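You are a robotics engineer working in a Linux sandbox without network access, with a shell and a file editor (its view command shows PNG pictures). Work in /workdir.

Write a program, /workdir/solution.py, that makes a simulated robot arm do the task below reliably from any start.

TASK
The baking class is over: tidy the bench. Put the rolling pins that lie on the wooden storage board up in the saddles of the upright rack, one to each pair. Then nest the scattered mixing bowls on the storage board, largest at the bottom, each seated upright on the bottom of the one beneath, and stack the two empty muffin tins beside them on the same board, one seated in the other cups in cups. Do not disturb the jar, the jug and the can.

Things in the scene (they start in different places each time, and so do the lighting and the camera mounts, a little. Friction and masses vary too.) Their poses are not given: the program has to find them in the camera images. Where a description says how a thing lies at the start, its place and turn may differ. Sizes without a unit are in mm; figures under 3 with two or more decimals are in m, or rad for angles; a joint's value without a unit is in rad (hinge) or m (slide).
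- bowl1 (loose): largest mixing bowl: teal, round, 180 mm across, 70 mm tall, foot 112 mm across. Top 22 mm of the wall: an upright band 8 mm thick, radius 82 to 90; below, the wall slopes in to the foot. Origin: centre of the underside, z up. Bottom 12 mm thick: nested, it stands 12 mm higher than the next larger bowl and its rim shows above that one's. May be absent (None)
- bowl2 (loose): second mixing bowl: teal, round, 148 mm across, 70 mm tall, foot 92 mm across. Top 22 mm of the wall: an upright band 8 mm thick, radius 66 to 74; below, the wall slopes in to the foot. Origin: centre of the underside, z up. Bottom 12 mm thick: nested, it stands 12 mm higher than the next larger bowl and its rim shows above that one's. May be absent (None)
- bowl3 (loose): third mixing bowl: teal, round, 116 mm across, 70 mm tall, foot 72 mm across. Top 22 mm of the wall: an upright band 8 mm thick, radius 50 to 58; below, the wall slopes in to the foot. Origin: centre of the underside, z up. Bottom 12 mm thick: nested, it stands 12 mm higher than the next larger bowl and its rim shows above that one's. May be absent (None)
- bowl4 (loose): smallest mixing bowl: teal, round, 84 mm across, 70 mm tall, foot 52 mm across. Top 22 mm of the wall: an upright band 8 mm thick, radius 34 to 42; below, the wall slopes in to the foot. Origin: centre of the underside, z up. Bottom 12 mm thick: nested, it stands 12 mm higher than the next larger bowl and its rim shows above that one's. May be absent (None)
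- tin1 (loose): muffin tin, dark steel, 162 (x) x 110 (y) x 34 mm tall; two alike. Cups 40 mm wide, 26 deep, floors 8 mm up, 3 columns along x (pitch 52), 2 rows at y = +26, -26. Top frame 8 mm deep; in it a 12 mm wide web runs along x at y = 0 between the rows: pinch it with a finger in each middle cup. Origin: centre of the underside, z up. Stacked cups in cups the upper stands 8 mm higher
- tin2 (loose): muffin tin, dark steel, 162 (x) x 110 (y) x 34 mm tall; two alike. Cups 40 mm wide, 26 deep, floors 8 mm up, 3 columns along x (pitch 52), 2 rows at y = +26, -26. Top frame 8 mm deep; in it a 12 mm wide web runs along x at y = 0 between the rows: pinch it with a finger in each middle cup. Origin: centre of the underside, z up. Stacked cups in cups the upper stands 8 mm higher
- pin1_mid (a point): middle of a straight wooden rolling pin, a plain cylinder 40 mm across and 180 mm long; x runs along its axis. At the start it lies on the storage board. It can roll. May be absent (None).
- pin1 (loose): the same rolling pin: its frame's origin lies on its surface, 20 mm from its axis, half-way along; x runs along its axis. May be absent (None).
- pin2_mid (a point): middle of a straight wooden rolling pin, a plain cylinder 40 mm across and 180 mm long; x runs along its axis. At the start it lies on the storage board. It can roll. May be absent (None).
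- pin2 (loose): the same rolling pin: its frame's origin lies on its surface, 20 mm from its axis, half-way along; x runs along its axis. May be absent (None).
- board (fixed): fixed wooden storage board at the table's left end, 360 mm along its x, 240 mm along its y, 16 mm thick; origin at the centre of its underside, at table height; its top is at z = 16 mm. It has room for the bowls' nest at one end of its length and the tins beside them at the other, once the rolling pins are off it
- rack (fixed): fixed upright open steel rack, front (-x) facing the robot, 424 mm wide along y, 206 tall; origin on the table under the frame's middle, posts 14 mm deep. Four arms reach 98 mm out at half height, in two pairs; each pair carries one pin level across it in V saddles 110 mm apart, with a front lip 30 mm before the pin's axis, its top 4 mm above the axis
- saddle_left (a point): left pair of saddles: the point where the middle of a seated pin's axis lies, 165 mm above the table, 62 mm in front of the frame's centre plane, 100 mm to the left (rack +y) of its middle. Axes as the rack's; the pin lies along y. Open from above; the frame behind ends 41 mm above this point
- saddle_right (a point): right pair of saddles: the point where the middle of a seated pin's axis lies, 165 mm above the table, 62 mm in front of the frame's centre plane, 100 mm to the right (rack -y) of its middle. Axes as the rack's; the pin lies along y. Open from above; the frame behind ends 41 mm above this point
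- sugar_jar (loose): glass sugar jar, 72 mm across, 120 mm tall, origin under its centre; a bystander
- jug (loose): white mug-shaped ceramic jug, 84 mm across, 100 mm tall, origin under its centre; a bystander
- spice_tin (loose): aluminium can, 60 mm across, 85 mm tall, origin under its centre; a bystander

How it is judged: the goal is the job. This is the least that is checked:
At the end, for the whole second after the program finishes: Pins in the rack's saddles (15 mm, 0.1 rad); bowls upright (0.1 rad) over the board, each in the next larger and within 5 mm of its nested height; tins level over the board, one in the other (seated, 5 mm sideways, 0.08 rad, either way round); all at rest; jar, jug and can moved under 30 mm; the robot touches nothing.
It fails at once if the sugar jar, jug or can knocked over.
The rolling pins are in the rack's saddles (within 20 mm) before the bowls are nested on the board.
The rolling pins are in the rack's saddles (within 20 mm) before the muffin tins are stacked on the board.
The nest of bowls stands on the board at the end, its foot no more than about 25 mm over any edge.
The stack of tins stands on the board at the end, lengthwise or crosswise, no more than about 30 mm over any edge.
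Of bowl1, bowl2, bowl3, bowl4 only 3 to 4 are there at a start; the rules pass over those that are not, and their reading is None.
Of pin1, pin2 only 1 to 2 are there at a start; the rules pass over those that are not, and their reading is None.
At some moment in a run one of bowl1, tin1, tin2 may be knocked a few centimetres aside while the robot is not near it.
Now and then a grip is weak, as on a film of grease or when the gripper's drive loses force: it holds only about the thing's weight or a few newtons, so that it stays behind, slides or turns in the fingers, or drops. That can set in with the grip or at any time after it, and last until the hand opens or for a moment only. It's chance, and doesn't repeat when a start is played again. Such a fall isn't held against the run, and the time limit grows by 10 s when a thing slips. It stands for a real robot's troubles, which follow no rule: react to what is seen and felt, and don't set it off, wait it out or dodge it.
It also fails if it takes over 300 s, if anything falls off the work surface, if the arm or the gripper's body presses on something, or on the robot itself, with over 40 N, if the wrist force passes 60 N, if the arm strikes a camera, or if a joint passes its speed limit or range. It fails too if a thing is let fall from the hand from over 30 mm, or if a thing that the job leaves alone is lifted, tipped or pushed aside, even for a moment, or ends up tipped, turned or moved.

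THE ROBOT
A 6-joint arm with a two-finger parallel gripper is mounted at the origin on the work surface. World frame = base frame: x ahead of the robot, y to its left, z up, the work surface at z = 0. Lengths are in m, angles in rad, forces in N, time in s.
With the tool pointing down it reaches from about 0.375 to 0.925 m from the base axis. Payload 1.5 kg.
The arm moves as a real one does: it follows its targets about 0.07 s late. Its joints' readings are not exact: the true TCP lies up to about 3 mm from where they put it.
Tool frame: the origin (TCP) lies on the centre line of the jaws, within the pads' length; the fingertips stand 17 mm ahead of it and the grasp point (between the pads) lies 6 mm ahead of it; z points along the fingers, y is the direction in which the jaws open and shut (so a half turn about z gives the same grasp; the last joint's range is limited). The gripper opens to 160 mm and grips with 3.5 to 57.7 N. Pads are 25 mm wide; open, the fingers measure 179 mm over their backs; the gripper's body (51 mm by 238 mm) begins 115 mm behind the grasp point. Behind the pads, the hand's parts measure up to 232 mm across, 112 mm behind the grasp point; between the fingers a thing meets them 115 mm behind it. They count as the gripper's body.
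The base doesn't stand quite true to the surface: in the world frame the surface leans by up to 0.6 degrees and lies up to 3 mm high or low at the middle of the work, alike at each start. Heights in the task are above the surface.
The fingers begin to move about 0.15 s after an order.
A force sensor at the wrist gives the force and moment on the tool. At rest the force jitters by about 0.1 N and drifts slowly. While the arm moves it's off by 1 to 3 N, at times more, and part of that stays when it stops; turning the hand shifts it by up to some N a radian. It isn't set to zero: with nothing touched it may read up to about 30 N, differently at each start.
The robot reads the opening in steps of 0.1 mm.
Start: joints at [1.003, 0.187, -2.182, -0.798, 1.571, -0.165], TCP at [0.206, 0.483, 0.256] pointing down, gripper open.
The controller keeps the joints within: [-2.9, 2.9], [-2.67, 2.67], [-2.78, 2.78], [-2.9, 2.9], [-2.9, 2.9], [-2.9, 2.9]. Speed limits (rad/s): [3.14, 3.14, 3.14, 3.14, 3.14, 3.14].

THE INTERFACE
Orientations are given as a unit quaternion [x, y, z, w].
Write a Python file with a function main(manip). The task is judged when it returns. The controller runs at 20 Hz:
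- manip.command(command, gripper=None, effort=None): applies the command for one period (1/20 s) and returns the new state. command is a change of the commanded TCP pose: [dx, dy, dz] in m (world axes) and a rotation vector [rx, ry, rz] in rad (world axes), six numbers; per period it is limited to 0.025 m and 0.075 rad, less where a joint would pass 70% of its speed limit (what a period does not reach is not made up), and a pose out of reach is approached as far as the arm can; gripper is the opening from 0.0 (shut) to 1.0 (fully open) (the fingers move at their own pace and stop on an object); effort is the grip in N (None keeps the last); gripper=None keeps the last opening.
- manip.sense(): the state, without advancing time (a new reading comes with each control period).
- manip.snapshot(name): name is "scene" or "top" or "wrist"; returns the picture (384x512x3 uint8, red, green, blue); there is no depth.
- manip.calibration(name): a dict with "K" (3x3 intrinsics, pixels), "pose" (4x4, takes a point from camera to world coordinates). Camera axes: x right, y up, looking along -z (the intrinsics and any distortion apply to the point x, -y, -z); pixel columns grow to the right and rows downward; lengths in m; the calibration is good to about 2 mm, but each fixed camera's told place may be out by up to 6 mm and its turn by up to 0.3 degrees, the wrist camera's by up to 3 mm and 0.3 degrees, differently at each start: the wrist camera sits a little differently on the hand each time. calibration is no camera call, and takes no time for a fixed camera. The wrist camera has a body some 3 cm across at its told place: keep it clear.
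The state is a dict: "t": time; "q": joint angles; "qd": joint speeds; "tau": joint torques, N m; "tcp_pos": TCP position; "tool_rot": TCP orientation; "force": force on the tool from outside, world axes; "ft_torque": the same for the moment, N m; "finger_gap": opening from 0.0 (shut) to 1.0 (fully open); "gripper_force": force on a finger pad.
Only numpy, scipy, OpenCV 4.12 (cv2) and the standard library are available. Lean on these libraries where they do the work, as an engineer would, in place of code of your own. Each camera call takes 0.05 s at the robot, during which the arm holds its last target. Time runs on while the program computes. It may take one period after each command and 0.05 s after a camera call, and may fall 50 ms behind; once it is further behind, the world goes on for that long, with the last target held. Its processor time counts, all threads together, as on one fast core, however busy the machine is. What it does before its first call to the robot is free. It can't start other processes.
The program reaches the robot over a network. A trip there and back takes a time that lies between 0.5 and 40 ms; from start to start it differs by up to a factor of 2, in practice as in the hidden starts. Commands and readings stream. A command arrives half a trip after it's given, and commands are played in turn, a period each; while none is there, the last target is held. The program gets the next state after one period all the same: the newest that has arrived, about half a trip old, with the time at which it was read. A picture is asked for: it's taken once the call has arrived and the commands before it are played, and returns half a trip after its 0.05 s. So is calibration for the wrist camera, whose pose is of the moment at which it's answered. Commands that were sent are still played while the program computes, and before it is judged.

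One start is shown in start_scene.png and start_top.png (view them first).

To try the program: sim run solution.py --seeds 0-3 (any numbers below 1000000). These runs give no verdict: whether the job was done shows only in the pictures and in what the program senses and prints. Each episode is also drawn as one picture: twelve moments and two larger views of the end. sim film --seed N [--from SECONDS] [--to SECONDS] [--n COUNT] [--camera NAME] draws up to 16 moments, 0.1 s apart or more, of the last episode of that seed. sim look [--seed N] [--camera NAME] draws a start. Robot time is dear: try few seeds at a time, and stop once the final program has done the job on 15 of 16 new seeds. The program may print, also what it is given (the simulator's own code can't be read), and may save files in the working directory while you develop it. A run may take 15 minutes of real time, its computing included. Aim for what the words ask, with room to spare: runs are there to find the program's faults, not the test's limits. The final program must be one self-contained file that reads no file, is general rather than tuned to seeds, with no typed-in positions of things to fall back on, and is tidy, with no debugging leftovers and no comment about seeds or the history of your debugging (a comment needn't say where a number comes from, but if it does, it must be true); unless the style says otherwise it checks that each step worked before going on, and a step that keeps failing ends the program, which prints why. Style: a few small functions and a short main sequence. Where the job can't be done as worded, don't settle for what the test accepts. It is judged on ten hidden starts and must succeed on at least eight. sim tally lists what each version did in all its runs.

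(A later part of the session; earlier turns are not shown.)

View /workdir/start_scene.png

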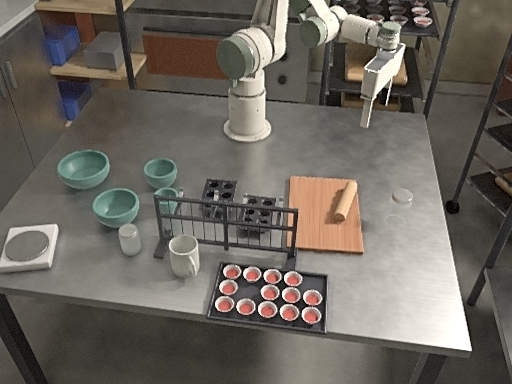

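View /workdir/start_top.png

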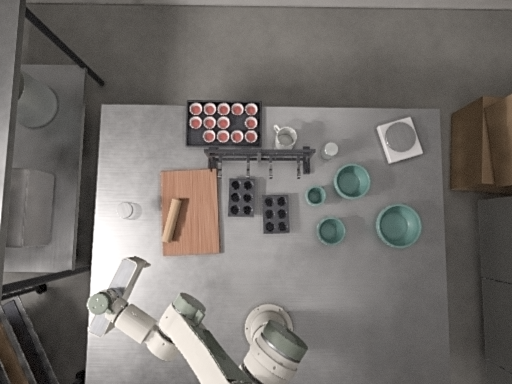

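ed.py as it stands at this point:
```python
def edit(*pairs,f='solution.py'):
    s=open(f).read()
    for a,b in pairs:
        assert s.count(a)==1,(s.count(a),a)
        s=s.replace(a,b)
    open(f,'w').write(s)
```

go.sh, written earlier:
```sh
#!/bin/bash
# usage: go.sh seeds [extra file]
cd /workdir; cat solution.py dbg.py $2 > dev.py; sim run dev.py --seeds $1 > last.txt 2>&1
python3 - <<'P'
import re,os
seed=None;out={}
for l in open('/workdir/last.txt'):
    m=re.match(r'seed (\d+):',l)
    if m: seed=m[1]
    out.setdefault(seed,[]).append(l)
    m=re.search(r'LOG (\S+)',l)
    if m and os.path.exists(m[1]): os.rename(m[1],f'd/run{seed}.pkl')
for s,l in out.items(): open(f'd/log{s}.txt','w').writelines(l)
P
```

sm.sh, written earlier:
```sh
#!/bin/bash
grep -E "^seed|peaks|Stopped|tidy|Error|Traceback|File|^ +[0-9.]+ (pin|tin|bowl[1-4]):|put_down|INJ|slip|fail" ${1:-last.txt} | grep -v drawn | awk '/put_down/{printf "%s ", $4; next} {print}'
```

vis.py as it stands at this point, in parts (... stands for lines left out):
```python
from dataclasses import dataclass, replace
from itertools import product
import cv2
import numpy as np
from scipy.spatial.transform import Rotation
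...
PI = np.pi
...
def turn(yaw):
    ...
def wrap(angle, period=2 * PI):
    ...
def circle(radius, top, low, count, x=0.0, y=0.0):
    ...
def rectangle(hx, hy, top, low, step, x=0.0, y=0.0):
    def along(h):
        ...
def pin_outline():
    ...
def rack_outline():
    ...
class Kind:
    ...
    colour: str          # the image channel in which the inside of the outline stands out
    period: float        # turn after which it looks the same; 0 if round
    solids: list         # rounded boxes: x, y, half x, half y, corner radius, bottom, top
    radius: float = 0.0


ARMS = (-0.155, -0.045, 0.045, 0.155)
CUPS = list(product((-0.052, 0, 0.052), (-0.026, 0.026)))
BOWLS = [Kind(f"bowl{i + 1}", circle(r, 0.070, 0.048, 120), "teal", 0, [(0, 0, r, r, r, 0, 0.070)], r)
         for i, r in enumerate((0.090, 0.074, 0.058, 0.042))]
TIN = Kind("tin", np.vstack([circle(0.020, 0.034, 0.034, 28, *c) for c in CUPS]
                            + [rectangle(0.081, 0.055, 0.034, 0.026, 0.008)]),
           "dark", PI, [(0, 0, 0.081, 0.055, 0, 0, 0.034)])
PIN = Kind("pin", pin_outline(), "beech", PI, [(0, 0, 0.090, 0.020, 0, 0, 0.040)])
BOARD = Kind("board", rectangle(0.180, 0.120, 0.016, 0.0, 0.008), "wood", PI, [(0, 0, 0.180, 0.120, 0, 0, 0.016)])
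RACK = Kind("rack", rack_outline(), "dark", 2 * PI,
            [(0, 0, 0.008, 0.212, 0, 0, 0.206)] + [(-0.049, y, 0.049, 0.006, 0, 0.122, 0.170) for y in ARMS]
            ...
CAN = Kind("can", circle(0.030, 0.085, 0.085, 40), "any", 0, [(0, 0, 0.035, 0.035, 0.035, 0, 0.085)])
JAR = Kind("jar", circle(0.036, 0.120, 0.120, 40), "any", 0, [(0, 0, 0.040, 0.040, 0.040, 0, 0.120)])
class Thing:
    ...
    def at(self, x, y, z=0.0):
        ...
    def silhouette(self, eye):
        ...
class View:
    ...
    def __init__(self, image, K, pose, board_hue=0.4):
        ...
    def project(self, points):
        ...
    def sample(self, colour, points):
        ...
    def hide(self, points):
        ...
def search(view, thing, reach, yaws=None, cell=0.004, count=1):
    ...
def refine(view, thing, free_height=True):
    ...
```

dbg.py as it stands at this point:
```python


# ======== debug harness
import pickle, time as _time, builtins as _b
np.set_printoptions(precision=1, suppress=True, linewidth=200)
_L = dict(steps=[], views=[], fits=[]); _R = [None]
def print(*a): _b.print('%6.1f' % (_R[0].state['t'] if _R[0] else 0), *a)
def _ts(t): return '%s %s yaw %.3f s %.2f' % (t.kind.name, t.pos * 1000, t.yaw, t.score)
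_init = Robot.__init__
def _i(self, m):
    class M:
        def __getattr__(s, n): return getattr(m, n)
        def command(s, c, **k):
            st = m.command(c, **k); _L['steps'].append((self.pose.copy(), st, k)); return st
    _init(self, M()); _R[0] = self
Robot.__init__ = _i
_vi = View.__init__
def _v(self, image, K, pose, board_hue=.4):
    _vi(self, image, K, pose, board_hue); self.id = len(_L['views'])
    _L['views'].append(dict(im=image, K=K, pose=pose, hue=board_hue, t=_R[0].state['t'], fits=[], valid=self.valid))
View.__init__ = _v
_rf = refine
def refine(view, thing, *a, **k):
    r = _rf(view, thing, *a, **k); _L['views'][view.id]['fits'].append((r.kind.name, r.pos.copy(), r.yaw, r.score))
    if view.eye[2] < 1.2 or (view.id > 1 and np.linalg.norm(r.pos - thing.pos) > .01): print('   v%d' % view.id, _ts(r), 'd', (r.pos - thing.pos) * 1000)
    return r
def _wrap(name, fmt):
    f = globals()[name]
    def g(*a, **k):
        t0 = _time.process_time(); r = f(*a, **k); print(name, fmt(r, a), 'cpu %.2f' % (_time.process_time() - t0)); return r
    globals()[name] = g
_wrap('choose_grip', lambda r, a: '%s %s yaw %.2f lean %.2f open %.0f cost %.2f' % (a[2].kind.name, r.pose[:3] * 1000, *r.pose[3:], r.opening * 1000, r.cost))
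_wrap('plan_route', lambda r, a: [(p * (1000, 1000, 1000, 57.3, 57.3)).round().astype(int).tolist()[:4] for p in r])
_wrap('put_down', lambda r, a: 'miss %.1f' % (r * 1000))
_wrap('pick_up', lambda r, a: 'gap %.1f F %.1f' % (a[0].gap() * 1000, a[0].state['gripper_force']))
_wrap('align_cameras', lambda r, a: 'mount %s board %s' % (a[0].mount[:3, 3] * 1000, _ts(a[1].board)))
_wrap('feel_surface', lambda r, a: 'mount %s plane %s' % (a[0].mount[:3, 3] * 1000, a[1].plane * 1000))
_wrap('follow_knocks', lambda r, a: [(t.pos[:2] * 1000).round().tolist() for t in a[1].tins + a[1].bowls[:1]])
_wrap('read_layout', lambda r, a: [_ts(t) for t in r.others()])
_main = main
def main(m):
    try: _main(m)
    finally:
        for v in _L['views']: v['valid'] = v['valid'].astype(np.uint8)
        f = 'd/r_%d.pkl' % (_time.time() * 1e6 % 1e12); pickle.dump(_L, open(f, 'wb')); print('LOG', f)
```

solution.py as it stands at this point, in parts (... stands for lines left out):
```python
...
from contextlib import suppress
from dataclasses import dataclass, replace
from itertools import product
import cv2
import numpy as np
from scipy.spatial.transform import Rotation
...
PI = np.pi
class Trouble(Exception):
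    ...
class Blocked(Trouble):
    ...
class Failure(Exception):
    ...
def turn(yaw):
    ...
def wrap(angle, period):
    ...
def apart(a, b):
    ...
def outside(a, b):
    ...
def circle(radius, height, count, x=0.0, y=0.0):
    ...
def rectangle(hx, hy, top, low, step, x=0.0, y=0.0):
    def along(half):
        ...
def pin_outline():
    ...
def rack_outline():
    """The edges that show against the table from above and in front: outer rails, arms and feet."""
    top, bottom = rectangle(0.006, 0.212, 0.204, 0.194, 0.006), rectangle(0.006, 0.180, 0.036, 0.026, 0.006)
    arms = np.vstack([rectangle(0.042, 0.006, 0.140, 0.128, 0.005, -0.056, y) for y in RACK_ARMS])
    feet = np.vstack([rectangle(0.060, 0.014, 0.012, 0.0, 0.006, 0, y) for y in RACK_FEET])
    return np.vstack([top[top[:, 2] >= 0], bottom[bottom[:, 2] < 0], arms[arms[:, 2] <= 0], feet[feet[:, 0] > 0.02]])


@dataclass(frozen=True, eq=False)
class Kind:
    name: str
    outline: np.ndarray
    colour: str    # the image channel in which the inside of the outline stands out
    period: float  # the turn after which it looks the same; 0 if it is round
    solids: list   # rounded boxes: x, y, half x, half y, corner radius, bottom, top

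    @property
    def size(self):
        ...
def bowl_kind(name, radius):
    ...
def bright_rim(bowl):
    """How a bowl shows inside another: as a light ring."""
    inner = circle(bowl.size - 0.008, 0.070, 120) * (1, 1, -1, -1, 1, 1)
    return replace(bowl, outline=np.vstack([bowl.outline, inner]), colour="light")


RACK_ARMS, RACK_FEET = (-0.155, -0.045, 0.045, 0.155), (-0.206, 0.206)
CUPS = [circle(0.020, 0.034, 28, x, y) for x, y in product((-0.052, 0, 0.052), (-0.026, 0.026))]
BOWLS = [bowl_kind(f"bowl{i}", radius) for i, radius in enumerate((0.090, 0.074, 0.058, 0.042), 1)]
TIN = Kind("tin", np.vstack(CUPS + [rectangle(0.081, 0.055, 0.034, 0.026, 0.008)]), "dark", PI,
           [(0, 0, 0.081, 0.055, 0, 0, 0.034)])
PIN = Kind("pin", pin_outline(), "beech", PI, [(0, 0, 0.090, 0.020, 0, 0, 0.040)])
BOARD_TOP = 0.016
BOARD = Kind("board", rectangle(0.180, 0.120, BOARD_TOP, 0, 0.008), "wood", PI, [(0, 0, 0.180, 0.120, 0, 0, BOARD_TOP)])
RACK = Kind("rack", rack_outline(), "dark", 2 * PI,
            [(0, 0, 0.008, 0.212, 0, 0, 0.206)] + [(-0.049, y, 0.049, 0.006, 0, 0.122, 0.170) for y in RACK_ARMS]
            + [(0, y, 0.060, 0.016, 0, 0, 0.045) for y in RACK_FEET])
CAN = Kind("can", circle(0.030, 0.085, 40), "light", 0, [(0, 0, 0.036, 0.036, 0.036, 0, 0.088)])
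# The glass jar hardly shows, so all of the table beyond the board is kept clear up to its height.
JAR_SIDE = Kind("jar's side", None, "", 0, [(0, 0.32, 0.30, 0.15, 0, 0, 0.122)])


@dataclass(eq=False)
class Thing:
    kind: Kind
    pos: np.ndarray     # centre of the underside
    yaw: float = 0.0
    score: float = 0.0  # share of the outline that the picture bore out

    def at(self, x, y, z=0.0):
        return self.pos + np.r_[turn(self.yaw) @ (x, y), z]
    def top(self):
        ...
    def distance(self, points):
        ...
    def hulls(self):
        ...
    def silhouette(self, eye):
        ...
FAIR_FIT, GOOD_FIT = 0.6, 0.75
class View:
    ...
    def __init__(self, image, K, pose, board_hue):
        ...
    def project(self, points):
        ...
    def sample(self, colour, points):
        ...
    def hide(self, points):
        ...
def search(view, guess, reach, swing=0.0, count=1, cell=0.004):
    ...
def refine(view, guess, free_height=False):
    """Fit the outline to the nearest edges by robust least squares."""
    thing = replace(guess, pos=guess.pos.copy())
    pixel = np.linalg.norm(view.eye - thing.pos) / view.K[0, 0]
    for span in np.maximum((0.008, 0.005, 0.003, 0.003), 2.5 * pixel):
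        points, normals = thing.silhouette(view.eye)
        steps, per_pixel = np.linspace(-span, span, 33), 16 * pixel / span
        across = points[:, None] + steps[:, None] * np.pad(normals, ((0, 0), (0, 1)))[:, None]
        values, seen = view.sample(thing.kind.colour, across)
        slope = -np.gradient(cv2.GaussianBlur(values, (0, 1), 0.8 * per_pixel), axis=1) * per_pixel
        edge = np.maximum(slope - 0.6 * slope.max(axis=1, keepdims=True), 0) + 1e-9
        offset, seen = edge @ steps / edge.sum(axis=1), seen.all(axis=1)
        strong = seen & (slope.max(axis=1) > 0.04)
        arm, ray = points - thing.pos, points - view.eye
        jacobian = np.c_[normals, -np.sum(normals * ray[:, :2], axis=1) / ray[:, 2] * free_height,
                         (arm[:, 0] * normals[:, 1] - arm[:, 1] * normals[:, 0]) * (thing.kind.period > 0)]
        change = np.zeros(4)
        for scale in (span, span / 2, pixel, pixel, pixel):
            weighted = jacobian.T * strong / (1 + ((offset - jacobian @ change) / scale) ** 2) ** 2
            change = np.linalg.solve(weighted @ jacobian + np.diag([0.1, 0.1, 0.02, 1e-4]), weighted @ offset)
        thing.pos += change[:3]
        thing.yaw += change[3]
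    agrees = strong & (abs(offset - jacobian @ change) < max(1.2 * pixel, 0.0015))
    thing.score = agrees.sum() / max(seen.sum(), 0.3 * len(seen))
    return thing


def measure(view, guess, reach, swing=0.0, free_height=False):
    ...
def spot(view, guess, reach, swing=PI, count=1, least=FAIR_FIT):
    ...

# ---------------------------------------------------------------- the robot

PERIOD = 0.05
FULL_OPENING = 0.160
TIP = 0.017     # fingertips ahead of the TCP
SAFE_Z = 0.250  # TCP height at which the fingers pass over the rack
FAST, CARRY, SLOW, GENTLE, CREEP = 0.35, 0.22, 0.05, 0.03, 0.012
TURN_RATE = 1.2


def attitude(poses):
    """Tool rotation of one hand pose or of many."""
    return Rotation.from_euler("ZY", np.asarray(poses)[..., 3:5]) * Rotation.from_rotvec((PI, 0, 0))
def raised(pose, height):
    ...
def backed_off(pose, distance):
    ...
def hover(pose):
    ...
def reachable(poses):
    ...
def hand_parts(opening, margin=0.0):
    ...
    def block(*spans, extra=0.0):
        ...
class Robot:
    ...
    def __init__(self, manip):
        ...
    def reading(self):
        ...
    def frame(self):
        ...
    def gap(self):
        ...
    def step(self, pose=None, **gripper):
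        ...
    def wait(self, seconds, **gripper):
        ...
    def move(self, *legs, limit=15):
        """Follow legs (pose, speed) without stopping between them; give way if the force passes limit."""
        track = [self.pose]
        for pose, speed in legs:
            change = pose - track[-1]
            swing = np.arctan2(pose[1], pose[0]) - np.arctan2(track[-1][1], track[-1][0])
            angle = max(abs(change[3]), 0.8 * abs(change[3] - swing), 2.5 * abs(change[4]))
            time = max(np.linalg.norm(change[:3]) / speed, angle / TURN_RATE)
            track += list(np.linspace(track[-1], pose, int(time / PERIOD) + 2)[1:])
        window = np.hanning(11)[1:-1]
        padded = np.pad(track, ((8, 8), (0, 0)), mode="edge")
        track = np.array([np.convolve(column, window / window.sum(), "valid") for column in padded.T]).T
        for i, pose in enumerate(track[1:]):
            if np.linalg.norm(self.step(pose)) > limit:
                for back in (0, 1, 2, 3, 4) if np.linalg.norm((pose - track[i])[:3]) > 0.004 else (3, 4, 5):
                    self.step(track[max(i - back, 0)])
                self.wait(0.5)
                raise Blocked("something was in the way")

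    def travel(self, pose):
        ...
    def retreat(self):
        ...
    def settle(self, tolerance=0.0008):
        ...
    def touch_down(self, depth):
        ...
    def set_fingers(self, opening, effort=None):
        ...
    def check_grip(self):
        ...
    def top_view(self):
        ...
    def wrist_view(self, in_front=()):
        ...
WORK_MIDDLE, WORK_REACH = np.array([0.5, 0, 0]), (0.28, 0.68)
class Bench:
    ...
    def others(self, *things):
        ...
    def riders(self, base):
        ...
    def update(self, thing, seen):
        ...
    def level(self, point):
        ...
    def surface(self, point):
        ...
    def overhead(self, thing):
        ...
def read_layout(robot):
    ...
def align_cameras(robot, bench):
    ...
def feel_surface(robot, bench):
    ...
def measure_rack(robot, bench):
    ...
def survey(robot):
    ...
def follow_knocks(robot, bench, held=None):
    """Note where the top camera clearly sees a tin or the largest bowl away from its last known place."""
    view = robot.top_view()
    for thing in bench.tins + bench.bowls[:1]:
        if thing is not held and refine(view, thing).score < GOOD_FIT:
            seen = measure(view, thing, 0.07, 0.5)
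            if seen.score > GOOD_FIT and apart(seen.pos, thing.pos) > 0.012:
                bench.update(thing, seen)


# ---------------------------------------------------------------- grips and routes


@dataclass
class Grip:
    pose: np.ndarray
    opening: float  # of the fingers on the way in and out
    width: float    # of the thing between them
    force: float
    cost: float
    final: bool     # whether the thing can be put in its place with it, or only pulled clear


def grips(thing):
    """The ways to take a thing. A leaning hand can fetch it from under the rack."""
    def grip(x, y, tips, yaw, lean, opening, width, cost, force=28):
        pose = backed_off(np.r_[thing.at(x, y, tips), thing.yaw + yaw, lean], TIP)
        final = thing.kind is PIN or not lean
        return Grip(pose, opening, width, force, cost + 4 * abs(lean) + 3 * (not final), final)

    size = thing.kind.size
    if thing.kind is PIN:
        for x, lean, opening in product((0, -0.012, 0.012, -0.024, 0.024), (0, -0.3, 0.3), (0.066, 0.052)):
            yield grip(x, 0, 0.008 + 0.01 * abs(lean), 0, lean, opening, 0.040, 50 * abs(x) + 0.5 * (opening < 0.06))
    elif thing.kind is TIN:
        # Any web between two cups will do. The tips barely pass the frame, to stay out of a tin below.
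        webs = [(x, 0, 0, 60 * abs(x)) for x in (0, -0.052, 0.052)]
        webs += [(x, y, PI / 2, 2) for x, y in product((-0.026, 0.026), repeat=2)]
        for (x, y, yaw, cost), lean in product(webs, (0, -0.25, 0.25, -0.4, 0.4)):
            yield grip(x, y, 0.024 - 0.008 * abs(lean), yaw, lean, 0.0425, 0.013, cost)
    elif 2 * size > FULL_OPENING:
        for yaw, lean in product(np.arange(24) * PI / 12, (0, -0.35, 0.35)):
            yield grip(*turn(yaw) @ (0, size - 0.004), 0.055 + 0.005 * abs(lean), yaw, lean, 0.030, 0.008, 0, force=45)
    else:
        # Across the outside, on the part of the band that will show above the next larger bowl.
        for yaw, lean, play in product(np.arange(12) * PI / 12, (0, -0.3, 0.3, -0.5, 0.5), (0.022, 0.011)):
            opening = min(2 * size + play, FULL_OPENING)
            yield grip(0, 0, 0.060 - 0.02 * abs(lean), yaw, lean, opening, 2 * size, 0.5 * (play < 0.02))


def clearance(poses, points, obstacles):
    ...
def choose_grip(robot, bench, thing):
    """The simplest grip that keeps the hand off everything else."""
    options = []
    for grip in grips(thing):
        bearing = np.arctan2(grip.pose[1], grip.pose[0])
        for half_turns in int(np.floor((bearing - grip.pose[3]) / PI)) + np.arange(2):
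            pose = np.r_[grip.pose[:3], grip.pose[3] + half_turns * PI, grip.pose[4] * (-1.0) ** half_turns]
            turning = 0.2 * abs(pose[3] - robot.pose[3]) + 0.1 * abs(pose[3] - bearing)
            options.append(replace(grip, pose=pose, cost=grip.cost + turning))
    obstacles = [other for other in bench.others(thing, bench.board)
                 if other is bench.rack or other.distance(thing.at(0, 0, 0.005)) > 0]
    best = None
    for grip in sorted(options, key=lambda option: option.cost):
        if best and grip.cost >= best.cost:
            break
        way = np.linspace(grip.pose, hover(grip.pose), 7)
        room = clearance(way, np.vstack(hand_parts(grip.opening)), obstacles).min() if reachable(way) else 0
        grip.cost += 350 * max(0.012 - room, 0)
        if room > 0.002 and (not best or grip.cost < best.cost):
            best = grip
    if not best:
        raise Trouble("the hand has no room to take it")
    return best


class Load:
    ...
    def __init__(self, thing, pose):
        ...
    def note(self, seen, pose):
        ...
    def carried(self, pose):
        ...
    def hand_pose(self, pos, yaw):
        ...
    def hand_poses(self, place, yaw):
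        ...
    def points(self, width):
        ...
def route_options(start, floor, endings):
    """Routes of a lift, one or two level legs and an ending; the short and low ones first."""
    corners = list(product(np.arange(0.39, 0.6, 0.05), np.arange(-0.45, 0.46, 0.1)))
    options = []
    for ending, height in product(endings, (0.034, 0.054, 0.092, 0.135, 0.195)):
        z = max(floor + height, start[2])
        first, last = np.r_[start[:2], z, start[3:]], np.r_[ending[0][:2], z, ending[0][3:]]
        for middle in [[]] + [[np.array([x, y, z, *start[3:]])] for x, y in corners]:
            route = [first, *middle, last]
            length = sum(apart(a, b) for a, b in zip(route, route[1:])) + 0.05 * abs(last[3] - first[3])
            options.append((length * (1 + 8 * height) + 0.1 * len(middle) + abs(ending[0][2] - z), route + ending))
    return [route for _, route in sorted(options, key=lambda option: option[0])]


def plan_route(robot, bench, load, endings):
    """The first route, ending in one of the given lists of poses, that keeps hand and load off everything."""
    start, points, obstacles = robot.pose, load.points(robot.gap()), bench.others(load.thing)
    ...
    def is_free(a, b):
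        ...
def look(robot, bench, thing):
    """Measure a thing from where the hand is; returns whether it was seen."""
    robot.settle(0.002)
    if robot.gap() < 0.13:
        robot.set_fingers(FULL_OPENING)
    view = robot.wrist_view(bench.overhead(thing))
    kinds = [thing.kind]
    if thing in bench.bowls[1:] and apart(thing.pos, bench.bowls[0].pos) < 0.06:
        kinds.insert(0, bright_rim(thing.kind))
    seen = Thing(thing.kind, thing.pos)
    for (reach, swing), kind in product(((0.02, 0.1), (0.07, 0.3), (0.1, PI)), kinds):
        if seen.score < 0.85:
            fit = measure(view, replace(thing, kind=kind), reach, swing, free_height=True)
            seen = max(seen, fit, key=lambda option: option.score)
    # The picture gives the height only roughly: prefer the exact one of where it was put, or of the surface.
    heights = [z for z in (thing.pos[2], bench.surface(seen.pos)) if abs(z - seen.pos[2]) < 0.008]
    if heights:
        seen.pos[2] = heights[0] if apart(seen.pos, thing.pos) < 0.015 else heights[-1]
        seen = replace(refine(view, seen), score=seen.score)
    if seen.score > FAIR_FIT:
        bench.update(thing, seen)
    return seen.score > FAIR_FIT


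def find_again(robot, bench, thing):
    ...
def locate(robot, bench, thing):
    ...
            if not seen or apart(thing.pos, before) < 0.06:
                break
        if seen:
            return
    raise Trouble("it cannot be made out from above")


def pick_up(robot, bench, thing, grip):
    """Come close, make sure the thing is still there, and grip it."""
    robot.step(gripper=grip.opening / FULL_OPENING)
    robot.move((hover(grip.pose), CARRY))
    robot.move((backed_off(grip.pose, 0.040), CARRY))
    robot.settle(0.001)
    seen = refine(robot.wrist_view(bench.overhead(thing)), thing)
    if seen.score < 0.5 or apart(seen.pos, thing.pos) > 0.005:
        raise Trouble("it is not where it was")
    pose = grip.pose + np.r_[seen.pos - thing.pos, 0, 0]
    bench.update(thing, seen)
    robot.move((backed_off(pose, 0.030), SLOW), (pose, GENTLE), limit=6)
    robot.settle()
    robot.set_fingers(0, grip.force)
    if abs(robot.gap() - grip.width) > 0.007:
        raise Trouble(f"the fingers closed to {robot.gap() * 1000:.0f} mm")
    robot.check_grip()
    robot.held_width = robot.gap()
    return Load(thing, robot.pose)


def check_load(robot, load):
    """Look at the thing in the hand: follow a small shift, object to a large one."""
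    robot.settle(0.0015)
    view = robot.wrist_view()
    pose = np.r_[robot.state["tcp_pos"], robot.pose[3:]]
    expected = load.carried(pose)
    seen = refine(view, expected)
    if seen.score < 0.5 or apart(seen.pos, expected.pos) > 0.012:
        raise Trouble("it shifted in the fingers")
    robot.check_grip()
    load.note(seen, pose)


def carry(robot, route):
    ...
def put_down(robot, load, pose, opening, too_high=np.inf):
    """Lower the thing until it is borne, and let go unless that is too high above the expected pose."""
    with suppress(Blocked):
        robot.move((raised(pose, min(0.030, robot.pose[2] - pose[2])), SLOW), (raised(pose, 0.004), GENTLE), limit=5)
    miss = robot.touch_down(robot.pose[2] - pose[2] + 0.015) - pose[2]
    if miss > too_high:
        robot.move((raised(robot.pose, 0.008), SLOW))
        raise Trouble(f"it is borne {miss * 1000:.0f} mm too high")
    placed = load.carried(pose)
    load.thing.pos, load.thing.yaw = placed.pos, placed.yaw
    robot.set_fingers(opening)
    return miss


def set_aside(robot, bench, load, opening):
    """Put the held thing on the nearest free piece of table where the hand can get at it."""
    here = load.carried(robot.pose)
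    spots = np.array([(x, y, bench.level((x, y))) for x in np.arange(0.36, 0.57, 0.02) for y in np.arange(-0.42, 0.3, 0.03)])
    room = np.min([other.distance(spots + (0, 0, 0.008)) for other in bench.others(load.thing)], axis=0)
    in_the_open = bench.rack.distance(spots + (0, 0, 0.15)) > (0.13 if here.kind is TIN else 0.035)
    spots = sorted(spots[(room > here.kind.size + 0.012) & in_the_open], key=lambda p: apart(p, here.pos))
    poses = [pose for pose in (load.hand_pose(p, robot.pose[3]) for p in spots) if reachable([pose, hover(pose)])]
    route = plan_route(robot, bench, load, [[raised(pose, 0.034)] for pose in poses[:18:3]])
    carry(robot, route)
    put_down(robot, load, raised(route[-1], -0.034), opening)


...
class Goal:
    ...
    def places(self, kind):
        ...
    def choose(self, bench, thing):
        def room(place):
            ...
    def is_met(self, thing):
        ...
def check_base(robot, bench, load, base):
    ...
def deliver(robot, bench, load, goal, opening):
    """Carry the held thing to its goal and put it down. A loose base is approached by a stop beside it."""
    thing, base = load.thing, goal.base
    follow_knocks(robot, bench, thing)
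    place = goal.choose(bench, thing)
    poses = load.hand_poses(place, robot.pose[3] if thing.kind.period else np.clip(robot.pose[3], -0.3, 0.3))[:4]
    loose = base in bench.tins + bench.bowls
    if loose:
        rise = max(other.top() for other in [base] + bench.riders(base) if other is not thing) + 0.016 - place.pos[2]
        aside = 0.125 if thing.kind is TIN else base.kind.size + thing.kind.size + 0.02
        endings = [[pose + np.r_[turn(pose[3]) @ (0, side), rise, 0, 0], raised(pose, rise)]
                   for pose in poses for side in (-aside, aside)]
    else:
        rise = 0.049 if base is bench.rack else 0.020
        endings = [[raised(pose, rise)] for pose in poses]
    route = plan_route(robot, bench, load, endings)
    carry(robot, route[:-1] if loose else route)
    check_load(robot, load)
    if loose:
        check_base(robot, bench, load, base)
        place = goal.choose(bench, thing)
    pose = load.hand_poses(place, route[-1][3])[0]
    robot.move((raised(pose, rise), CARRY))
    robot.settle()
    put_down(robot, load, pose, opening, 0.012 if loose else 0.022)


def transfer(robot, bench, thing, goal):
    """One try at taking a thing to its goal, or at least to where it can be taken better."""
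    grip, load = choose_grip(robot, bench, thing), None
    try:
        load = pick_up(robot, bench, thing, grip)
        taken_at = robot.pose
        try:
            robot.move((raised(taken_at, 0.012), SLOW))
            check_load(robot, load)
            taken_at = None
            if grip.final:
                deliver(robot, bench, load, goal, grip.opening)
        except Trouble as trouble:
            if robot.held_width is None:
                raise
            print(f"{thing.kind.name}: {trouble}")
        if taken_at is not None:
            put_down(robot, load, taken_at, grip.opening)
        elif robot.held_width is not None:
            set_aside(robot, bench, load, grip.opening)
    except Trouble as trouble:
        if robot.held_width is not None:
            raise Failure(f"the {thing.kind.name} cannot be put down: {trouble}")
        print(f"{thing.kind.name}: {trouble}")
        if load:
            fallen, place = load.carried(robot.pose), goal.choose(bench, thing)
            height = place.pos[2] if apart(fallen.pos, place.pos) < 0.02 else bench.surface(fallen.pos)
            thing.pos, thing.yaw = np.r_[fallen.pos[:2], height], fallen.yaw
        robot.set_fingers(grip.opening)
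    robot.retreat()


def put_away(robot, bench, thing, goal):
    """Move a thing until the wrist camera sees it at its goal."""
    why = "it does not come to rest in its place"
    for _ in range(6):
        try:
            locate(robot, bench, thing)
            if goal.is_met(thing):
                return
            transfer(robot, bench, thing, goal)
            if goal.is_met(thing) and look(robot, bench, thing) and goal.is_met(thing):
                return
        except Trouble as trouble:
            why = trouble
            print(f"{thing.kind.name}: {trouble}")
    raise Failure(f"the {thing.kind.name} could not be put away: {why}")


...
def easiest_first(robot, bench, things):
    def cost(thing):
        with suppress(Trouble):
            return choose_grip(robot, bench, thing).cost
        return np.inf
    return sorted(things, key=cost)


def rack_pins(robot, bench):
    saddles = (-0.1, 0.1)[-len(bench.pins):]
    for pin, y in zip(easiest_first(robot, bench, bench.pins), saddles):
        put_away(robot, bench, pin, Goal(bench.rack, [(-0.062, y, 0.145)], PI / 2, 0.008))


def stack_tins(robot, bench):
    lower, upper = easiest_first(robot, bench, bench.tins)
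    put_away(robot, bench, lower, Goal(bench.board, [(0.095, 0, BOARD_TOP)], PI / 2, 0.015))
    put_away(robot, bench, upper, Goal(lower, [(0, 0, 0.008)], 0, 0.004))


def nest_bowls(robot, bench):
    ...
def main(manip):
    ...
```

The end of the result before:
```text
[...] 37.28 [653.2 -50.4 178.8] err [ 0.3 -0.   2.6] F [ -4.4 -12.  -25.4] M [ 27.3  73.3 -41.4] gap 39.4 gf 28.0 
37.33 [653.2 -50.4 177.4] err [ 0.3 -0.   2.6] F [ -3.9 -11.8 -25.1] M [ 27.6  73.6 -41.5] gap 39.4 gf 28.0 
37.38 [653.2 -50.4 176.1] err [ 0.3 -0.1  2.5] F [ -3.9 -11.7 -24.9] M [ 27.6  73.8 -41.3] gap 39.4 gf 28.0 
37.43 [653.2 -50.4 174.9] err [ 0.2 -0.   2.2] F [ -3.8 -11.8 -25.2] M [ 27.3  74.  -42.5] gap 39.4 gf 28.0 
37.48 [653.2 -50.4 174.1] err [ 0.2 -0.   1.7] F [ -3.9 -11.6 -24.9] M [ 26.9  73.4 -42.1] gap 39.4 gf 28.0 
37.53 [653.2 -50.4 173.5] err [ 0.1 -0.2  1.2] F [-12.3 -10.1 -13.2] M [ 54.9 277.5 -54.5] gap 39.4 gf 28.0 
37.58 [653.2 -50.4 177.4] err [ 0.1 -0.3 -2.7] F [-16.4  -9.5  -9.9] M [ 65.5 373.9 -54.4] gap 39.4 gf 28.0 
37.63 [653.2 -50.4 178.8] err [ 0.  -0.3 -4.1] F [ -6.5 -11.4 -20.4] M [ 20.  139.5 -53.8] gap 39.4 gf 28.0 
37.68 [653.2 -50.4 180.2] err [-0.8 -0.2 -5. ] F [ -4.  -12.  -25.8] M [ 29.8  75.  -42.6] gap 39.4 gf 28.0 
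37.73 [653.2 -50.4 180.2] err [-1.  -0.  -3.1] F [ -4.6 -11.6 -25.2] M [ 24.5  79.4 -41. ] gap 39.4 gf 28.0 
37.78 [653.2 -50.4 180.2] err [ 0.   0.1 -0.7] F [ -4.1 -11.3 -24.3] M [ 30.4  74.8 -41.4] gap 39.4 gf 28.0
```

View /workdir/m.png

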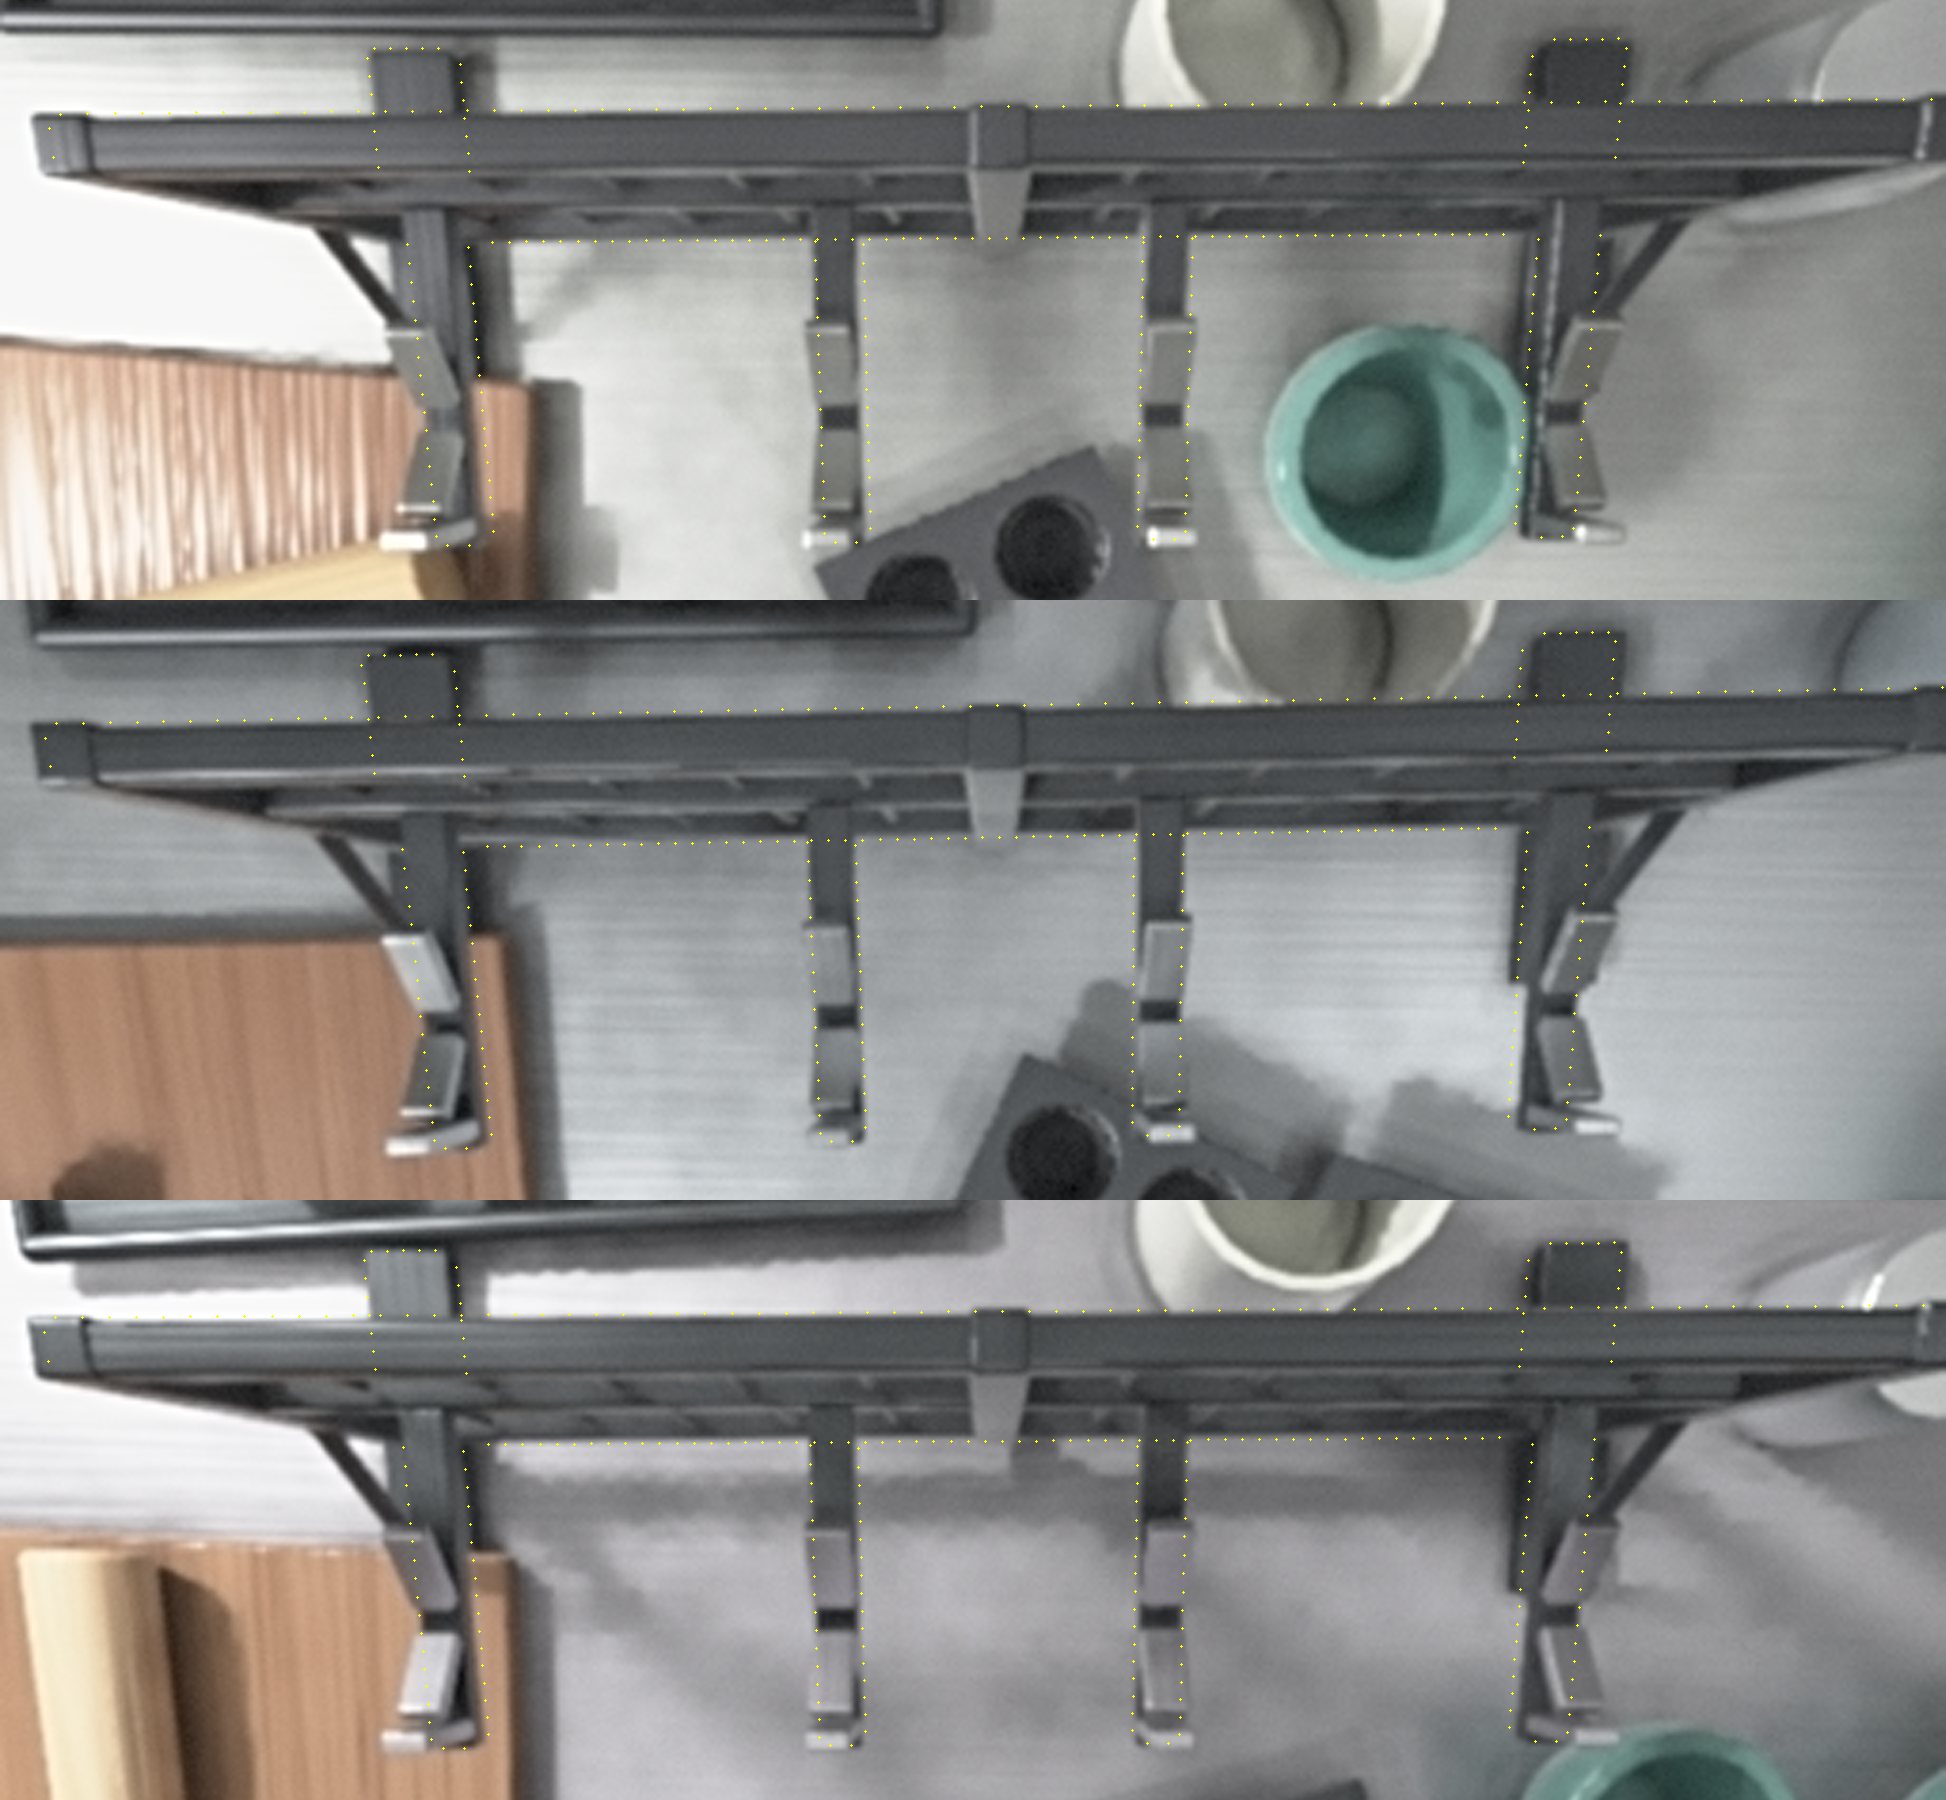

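```bash
cd /workdir; python3 - <<'E'
from ed import edit
edit(
("            + [(0, y, 0.060, 0.016, 0, 0, 0.045) for y in RACK_FEET])",
 "            + [(0, y, half, 0.015, 0, 0, top) for y in RACK_FEET for half, top in ((0.060, 0.014), (0.036, 0.060))])"),
("    score: float = 0.0  # share of the outline that the picture bore out\n",
 "    score: float = 0.0  # share of the outline that the picture bore out\n    shown: float = 0.0  # share of it that was in plain sight\n"),
("    thing.score = agrees.sum() / max(seen.sum(), 0.3 * len(seen))\n","    thing.score, thing.shown = agrees.mean() / max(seen.mean(), 0.3), seen.mean()\n"),
("def spot(",'''def confirm(view, expected, tolerance, complaint):
    """A thing's pose near the expected one, which stands if too little of it shows."""
    seen = refine(view, expected)
    if seen.shown < 0.2:
        return expected
    if seen.score < 0.5 or apart(seen.pos, expected.pos) > tolerance:
        raise Trouble(complaint)
    return seen


def spot('''),
("0.35, 0.22, 0.05, 0.03, 0.012","0.35, 0.22, 0.042, 0.024, 0.012"),
("            time = max(np.linalg.norm(change[:3]) / speed, angle / TURN_RATE)\n",
 "            near_base = 0.2 + 2 * max(np.hypot(*(pose + track[-1])[:2]) / 2 - 0.39, 0)  # the folded elbow swings fast\n            time = max(np.linalg.norm(change[:3]) / min(speed, near_base), angle / TURN_RATE)\n"),
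('''def grips(thing):
    """The ways to take a thing. A leaning hand can fetch it from under the rack."""
''','''def grips(thing, rack):
    """The ways to take a thing. A leaning hand can fetch it from under the rack."""
'''),
("        final = thing.kind is PIN or not lean\n","        final = thing.kind is PIN or (width > 0 and not lean)\n"),
('''        for (x, y, yaw, cost), lean in product(webs, (0, -0.25, 0.25, -0.4, 0.4)):
            yield grip(x, y, 0.024 - 0.008 * abs(lean), yaw, lean, 0.0425, 0.013, cost)
''','''        for x, y, yaw, cost in webs:
            yield grip(x, y, 0.024, yaw, 0, 0.0425, 0.013, cost)
        for (x, y), lean in product(CUPS, (0, -0.25, -0.5)):
            yield grip(x, y, 0.020, rack.yaw - thing.yaw, lean, 0, 0, 2 + 15 * (thing.at(x, y) - thing.pos)[0])
'''),
("    width: float    # of the thing between them\n","    width: float    # of the thing between them; 0 if the shut fingers hook into a cup\n"),
("CUPS = [circle(0.020, 0.034, 28, x, y) for x, y in product((-0.052, 0, 0.052), (-0.026, 0.026))]","CUPS = list(product((-0.052, 0, 0.052), (-0.026, 0.026)))"),
('''np.vstack(CUPS + [rectangle(0.081, 0.055, 0.034, 0.026, 0.008)]), "dark", PI,
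           [(''','''np.vstack([rectangle(0.081, 0.055, 0.034, 0.026, 0.008)] + [circle(0.020, 0.034, 28, *cup) for cup in CUPS]),
           "dark", PI, [('''),
("    for grip in grips(thing):","    for grip in grips(thing, bench.rack):"),
('''    """Routes of a lift, one or two level legs and an ending; the short and low ones first."""
    corners = list(product(np.arange(0.39, 0.6, 0.05), np.arange(-0.45, 0.46, 0.1)))
    options = []
    for ending, height in product(endings, (0.034, 0.054, 0.092, 0.135, 0.195)):
        z = max(floor + height, start[2])
        first, last = np.r_[start[:2], z, start[3:]], np.r_[ending[0][:2], z, ending[0][3:]]
        for middle in [[]] + [[np.array([x, y, z, *start[3:]])] for x, y in corners]:
            route = [first, *middle, last]
            length = sum(apart(a, b) for a, b in zip(route, route[1:])) + 0.05 * abs(last[3] - first[3])
            options.append((length * (1 + 8 * height) + 0.1 * len(middle) + abs(ending[0][2] - z), route + ending))
    return [route for _, route in sorted(options, key=lambda option: option[0])]
''','''    """Routes of a lift, one or two level legs and an ending; the short and low ones first."""
    def cost(route):
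        return sum(apart(a, b) * (1 + 8 * (b[2] - floor)) + abs(b[2] - a[2]) + 0.05 * abs(b[3] - a[3]) + 0.08
                   for a, b in zip([start] + route, route))

    routes = []
    for ending, z in product(endings, np.unique(np.maximum(floor + np.array(CARRY_HEIGHTS), start[2]))):
        first, last = np.r_[start[:2], z, start[3:]], np.r_[ending[0][:2], z, ending[0][3:]]
        routes.append([first, last] + ending)
        for x, y in product(np.arange(0.39, 0.6, 0.05), np.arange(-0.45, 0.46, 0.1)):
            corner = np.array([x, y, z, start[3], start[4]])
            routes.append([first, corner, last] + ending)
            if z < ending[0][2] - 0.01:
                routes.append([first, corner, raised(corner, ending[0][2] - z)] + ending)
    return sorted(routes, key=cost)
'''),
("\n\n@dataclass\nclass Grip:","\nCARRY_HEIGHTS = (0.034, 0.054, 0.092, 0.135, 0.195)  # over the board, a tin, a bowl, the nest, the saddles\n\n\n@dataclass\nclass Grip:"),
("if abs(z - seen.pos[2]) < 0.008]","if abs(z - seen.pos[2]) < (0.017 if thing.kind is PIN else 0.008)]"),
('''def pick_up(robot, bench, thing, grip):
    """Come close, make sure the thing is still there, and grip it."""
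''','''def reach_in(robot, bench, thing, grip):
    """Come close, make sure the thing is still there, and bring the fingers to it."""
'''),
('''    seen = refine(robot.wrist_view(bench.overhead(thing)), thing)
    if seen.score < 0.5 or apart(seen.pos, thing.pos) > 0.005:
        raise Trouble("it is not where it was")
''','''    seen = confirm(robot.wrist_view(bench.overhead(thing)), thing, 0.005, "it is not where it was")
'''),
('''    robot.settle()
    robot.set_fingers(0, grip.force)
''','''    robot.settle()


def drag_clear(robot, bench, tin):
    """With the fingers in a cup, slide a tin out from under the rack along the freest line."""
    start = backed_off(robot.pose, -TIP)
    depth = 0.27 + (turn(-bench.rack.yaw) @ (start[:2] - bench.rack.pos[:2]))[0]
    pulls = [np.r_[turn(bench.rack.yaw) @ (-1, slant) * max(depth, 0.05), 0] for slant in (0, -0.35, 0.35, -0.7, 0.7)]

    def room(pull):
        way = tin.at(0, 0, 0.01) + np.outer((0.5, 1), pull)
        return min(0.1, *(other.distance(way).min() for other in bench.others(tin, bench.rack)))

    pull = max(pulls, key=room)
    end = backed_off(np.r_[start[:3] + pull, start[3], 0], TIP)
    robot.move((end, 0.08))
    robot.move((end - np.r_[pull * 0.005 / np.linalg.norm(pull), 0, 0], SLOW))
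    tin.pos = tin.pos + 0.85 * pull


def take_hold(robot, thing, grip):
    robot.set_fingers(0, grip.force)
'''),
('''def check_load(robot, load):''','''def check_load(robot, bench, load):'''),
('''    view = robot.wrist_view()
    pose = np.r_[robot.state["tcp_pos"], robot.pose[3:]]
    expected = load.carried(pose)
    seen = refine(view, expected)
    if seen.score < 0.5 or apart(seen.pos, expected.pos) > 0.012:
        raise Trouble("it shifted in the fingers")
    robot.check_grip()
    load.note(seen, pose)
''','''    view = robot.wrist_view(bench.overhead(load.carried(robot.pose)))
    pose = np.r_[robot.state["tcp_pos"], robot.pose[3:]]
    load.note(confirm(view, load.carried(pose), 0.012, "it shifted in the fingers"), pose)
    robot.check_grip()
'''),
("    check_load(robot, load)\n    if loose","    check_load(robot, bench, load)\n    if loose"),
("min(0.030, robot.pose[2] - pose[2])","min(0.034, robot.pose[2] - pose[2])"),
('''    spots = np.array([(x, y, bench.level((x, y))) for x in np.arange(0.36, 0.57, 0.02) for y in np.arange(-0.42, 0.3, 0.03)])
    room = np.min([other.distance(spots + (0, 0, 0.008)) for other in bench.others(load.thing)], axis=0)
    in_the_open = bench.rack.distance(spots + (0, 0, 0.15)) > (0.13 if here.kind is TIN else 0.035)
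    spots = sorted(spots[(room > here.kind.size + 0.012) & in_the_open], key=lambda p: apart(p, here.pos))
    poses = [pose for pose in (load.hand_pose(p, robot.pose[3]) for p in spots) if reachable([pose, hover(pose)])]
    route = plan_route(robot, bench, load, [[raised(pose, 0.034)] for pose in poses[:18:3]])
''','''    spots = [np.array([x, y, bench.level((x, y))]) for x in np.arange(0.36, 0.57, 0.02) for y in np.arange(-0.42, 0.3, 0.04)]
    spots = [p for p in sorted(spots, key=lambda p: apart(p, here.pos)) if bench.rack.distance(p + (0, 0, 0.15)) > 0.035
             and all(other.distance(p + (0, 0, 0.008)) > 0.05 for other in bench.others(load.thing))]
    poses = np.array([load.hand_pose(p, robot.pose[3]) for p in spots])
    free = poses[clearance(poses, load.points(opening), bench.others(load.thing)) > 0.012]
    endings = [[raised(pose, 0.034)] for pose in free if reachable([pose, hover(pose)])]
    route = plan_route(robot, bench, load, endings[:10:2])
'''),
("[(0.095, 0, BOARD_TOP)], PI / 2","[(0.095, y, BOARD_TOP) for y in (0, 0.012, 0.024)], PI / 2"),
)
s=open('solution.py').read()
a=s.index('def transfer');b=s.index('def put_away')
s=s[:a]+'''def move_load(robot, bench, load, goal, grip):
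    """Lift the held thing and deliver it; if that cannot be, put it down where it can be taken anew."""
    taken_at = robot.pose
    try:
        robot.move((raised(taken_at, 0.012), SLOW))
        check_load(robot, bench, load)
        taken_at = None
        if grip.final:
            return deliver(robot, bench, load, goal, grip.opening)
    except Trouble as trouble:
        if robot.held_width is None:
            raise
        print(f"{load.thing.kind.name}: {trouble}")
    if taken_at is None:
        set_aside(robot, bench, load, grip.opening)
    else:
        put_down(robot, load, taken_at, grip.opening)


def transfer(robot, bench, thing, goal):
    """One try at taking a thing to its goal, or at least to where it can be taken better."""
    grip, load = choose_grip(robot, bench, thing), None
    try:
        reach_in(robot, bench, thing, grip)
        if grip.width:
            load = take_hold(robot, thing, grip)
            move_load(robot, bench, load, goal, grip)
        else:
            drag_clear(robot, bench, thing)
    except Trouble as trouble:
        if robot.held_width is not None:
            raise Failure(f"the {thing.kind.name} cannot be put down: {trouble}")
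        print(f"{thing.kind.name}: {trouble}")
        if load:
            fallen, place = load.carried(robot.pose), goal.choose(bench, thing)
            height = place.pos[2] if apart(fallen.pos, place.pos) < 0.02 else bench.surface(fallen.pos)
            thing.pos, thing.yaw = np.r_[fallen.pos[:2], height], fallen.yaw
        robot.set_fingers(grip.opening)
    robot.retreat()


'''+s[b:]
a=s.index('def rack_pins')
s=s[:a]+'''def pin_jobs(robot, bench):
    saddles = (-0.1, 0.1)[-len(bench.pins):]
    return [(pin, Goal(bench.rack, [(-0.062, y, 0.145)], PI / 2, 0.008))
            for pin, y in zip(easiest_first(robot, bench, bench.pins), saddles)]


def tin_jobs(robot, bench):
    lower, upper = easiest_first(robot, bench, bench.tins)
    return [(lower, Goal(bench.board, [(0.095, y, BOARD_TOP) for y in (0, 0.012, 0.024)], PI / 2, 0.015)),
            (upper, Goal(lower, [(0, 0, 0.008)], 0, 0.004))]


def bowl_jobs(bench):
    outer, *inner = bench.bowls
    return ([(outer, Goal(bench.board, [(x, 0, BOARD_TOP) for x in (-0.08, -0.1, -0.12)], 0, 0.018))]
            + [(bowl, Goal(outer, [(0, 0, 0.012 * depth)], 0, 0.012)) for depth, bowl in enumerate(inner, 1)])


def work(robot, bench, jobs):
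    for thing, goal in jobs:
        put_away(robot, bench, thing, goal)
    return jobs


def main(manip):
    robot = Robot(manip)
    try:
        bench = survey(robot)
        pins = work(robot, bench, pin_jobs(robot, bench))
        tins = work(robot, bench, tin_jobs(robot, bench))
        work(robot, bench, bowl_jobs(bench))
        work(robot, bench, tins[1:] + pins[::-1])  # a last look at the earlier work, mending it if need be
        print("The bench is tidy.")
    except (Failure, Trouble) as why:
        print("Stopped:", why)
'''
open('solution.py','w').write(s)
edit(("_wrap('pick_up'","_wrap('drag_clear', lambda r, a: _ts(a[2]))\n_wrap('take_hold'"),f='dbg.py')
E
time ./go.sh 7,11,22,25; ./sm.sh; grep -h plan_route last.txt | awk '{print $NF}' | sort -n | tail -5
```

```text
seed 7: ran (149.69 s, 3.82 s of it while the program computed)
  peaks (forces smoothed over 0.04 s; joint_speed as a share of its limit): {'wrist_N': 17.69, 'joint_speed': 0.47}
5.2 0.9 0.0 0.8 -0.4 -0.5      148.0 Stopped: the bowl4 cannot be put down: there is no free way to carry it
seed 11: ran (161.41 s, 3.23 s of it while the program computed)
  peaks (forces smoothed over 0.04 s; joint_speed as a share of its limit): {'wrist_N': 19.43, 'joint_speed': 0.47}
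2.7       49.2 tin: it slipped out of the fingers
-0.3 0.8 0.8 -0.3 -0.2      160.0 The bench is tidy.
seed 22: ran (195.16 s, 4.09 s of it while the program computed)
  peaks (forces smoothed over 0.04 s; joint_speed as a share of its limit): {'wrist_N': 18.5, 'joint_speed': 0.5}
4.0 -0.0 -0.0 5.3 0.2 -0.1 -0.1      167.7 bowl4: it slipped out of the fingers
-0.0      193.8 The bench is tidy.
seed 25: ran (205.4 s, 2.75 s of it while the program computed)
  peaks (forces smoothed over 0.04 s; joint_speed as a share of its limit): {'wrist_N': 14.53, 'joint_speed': 0.5}
3.0 -0.0 0.2 1.3      108.3 bowl1: it shifted in the fingers
-12.9 0.4      140.2 bowl2: it slipped out of the fingers
-0.3 -0.2 -0.1      204.0 The bench is tidy.
0.37
0.55
0.62
0.63
0.81

real	4m44.403s
user	0m0.071s
sys	0m0.045s
```

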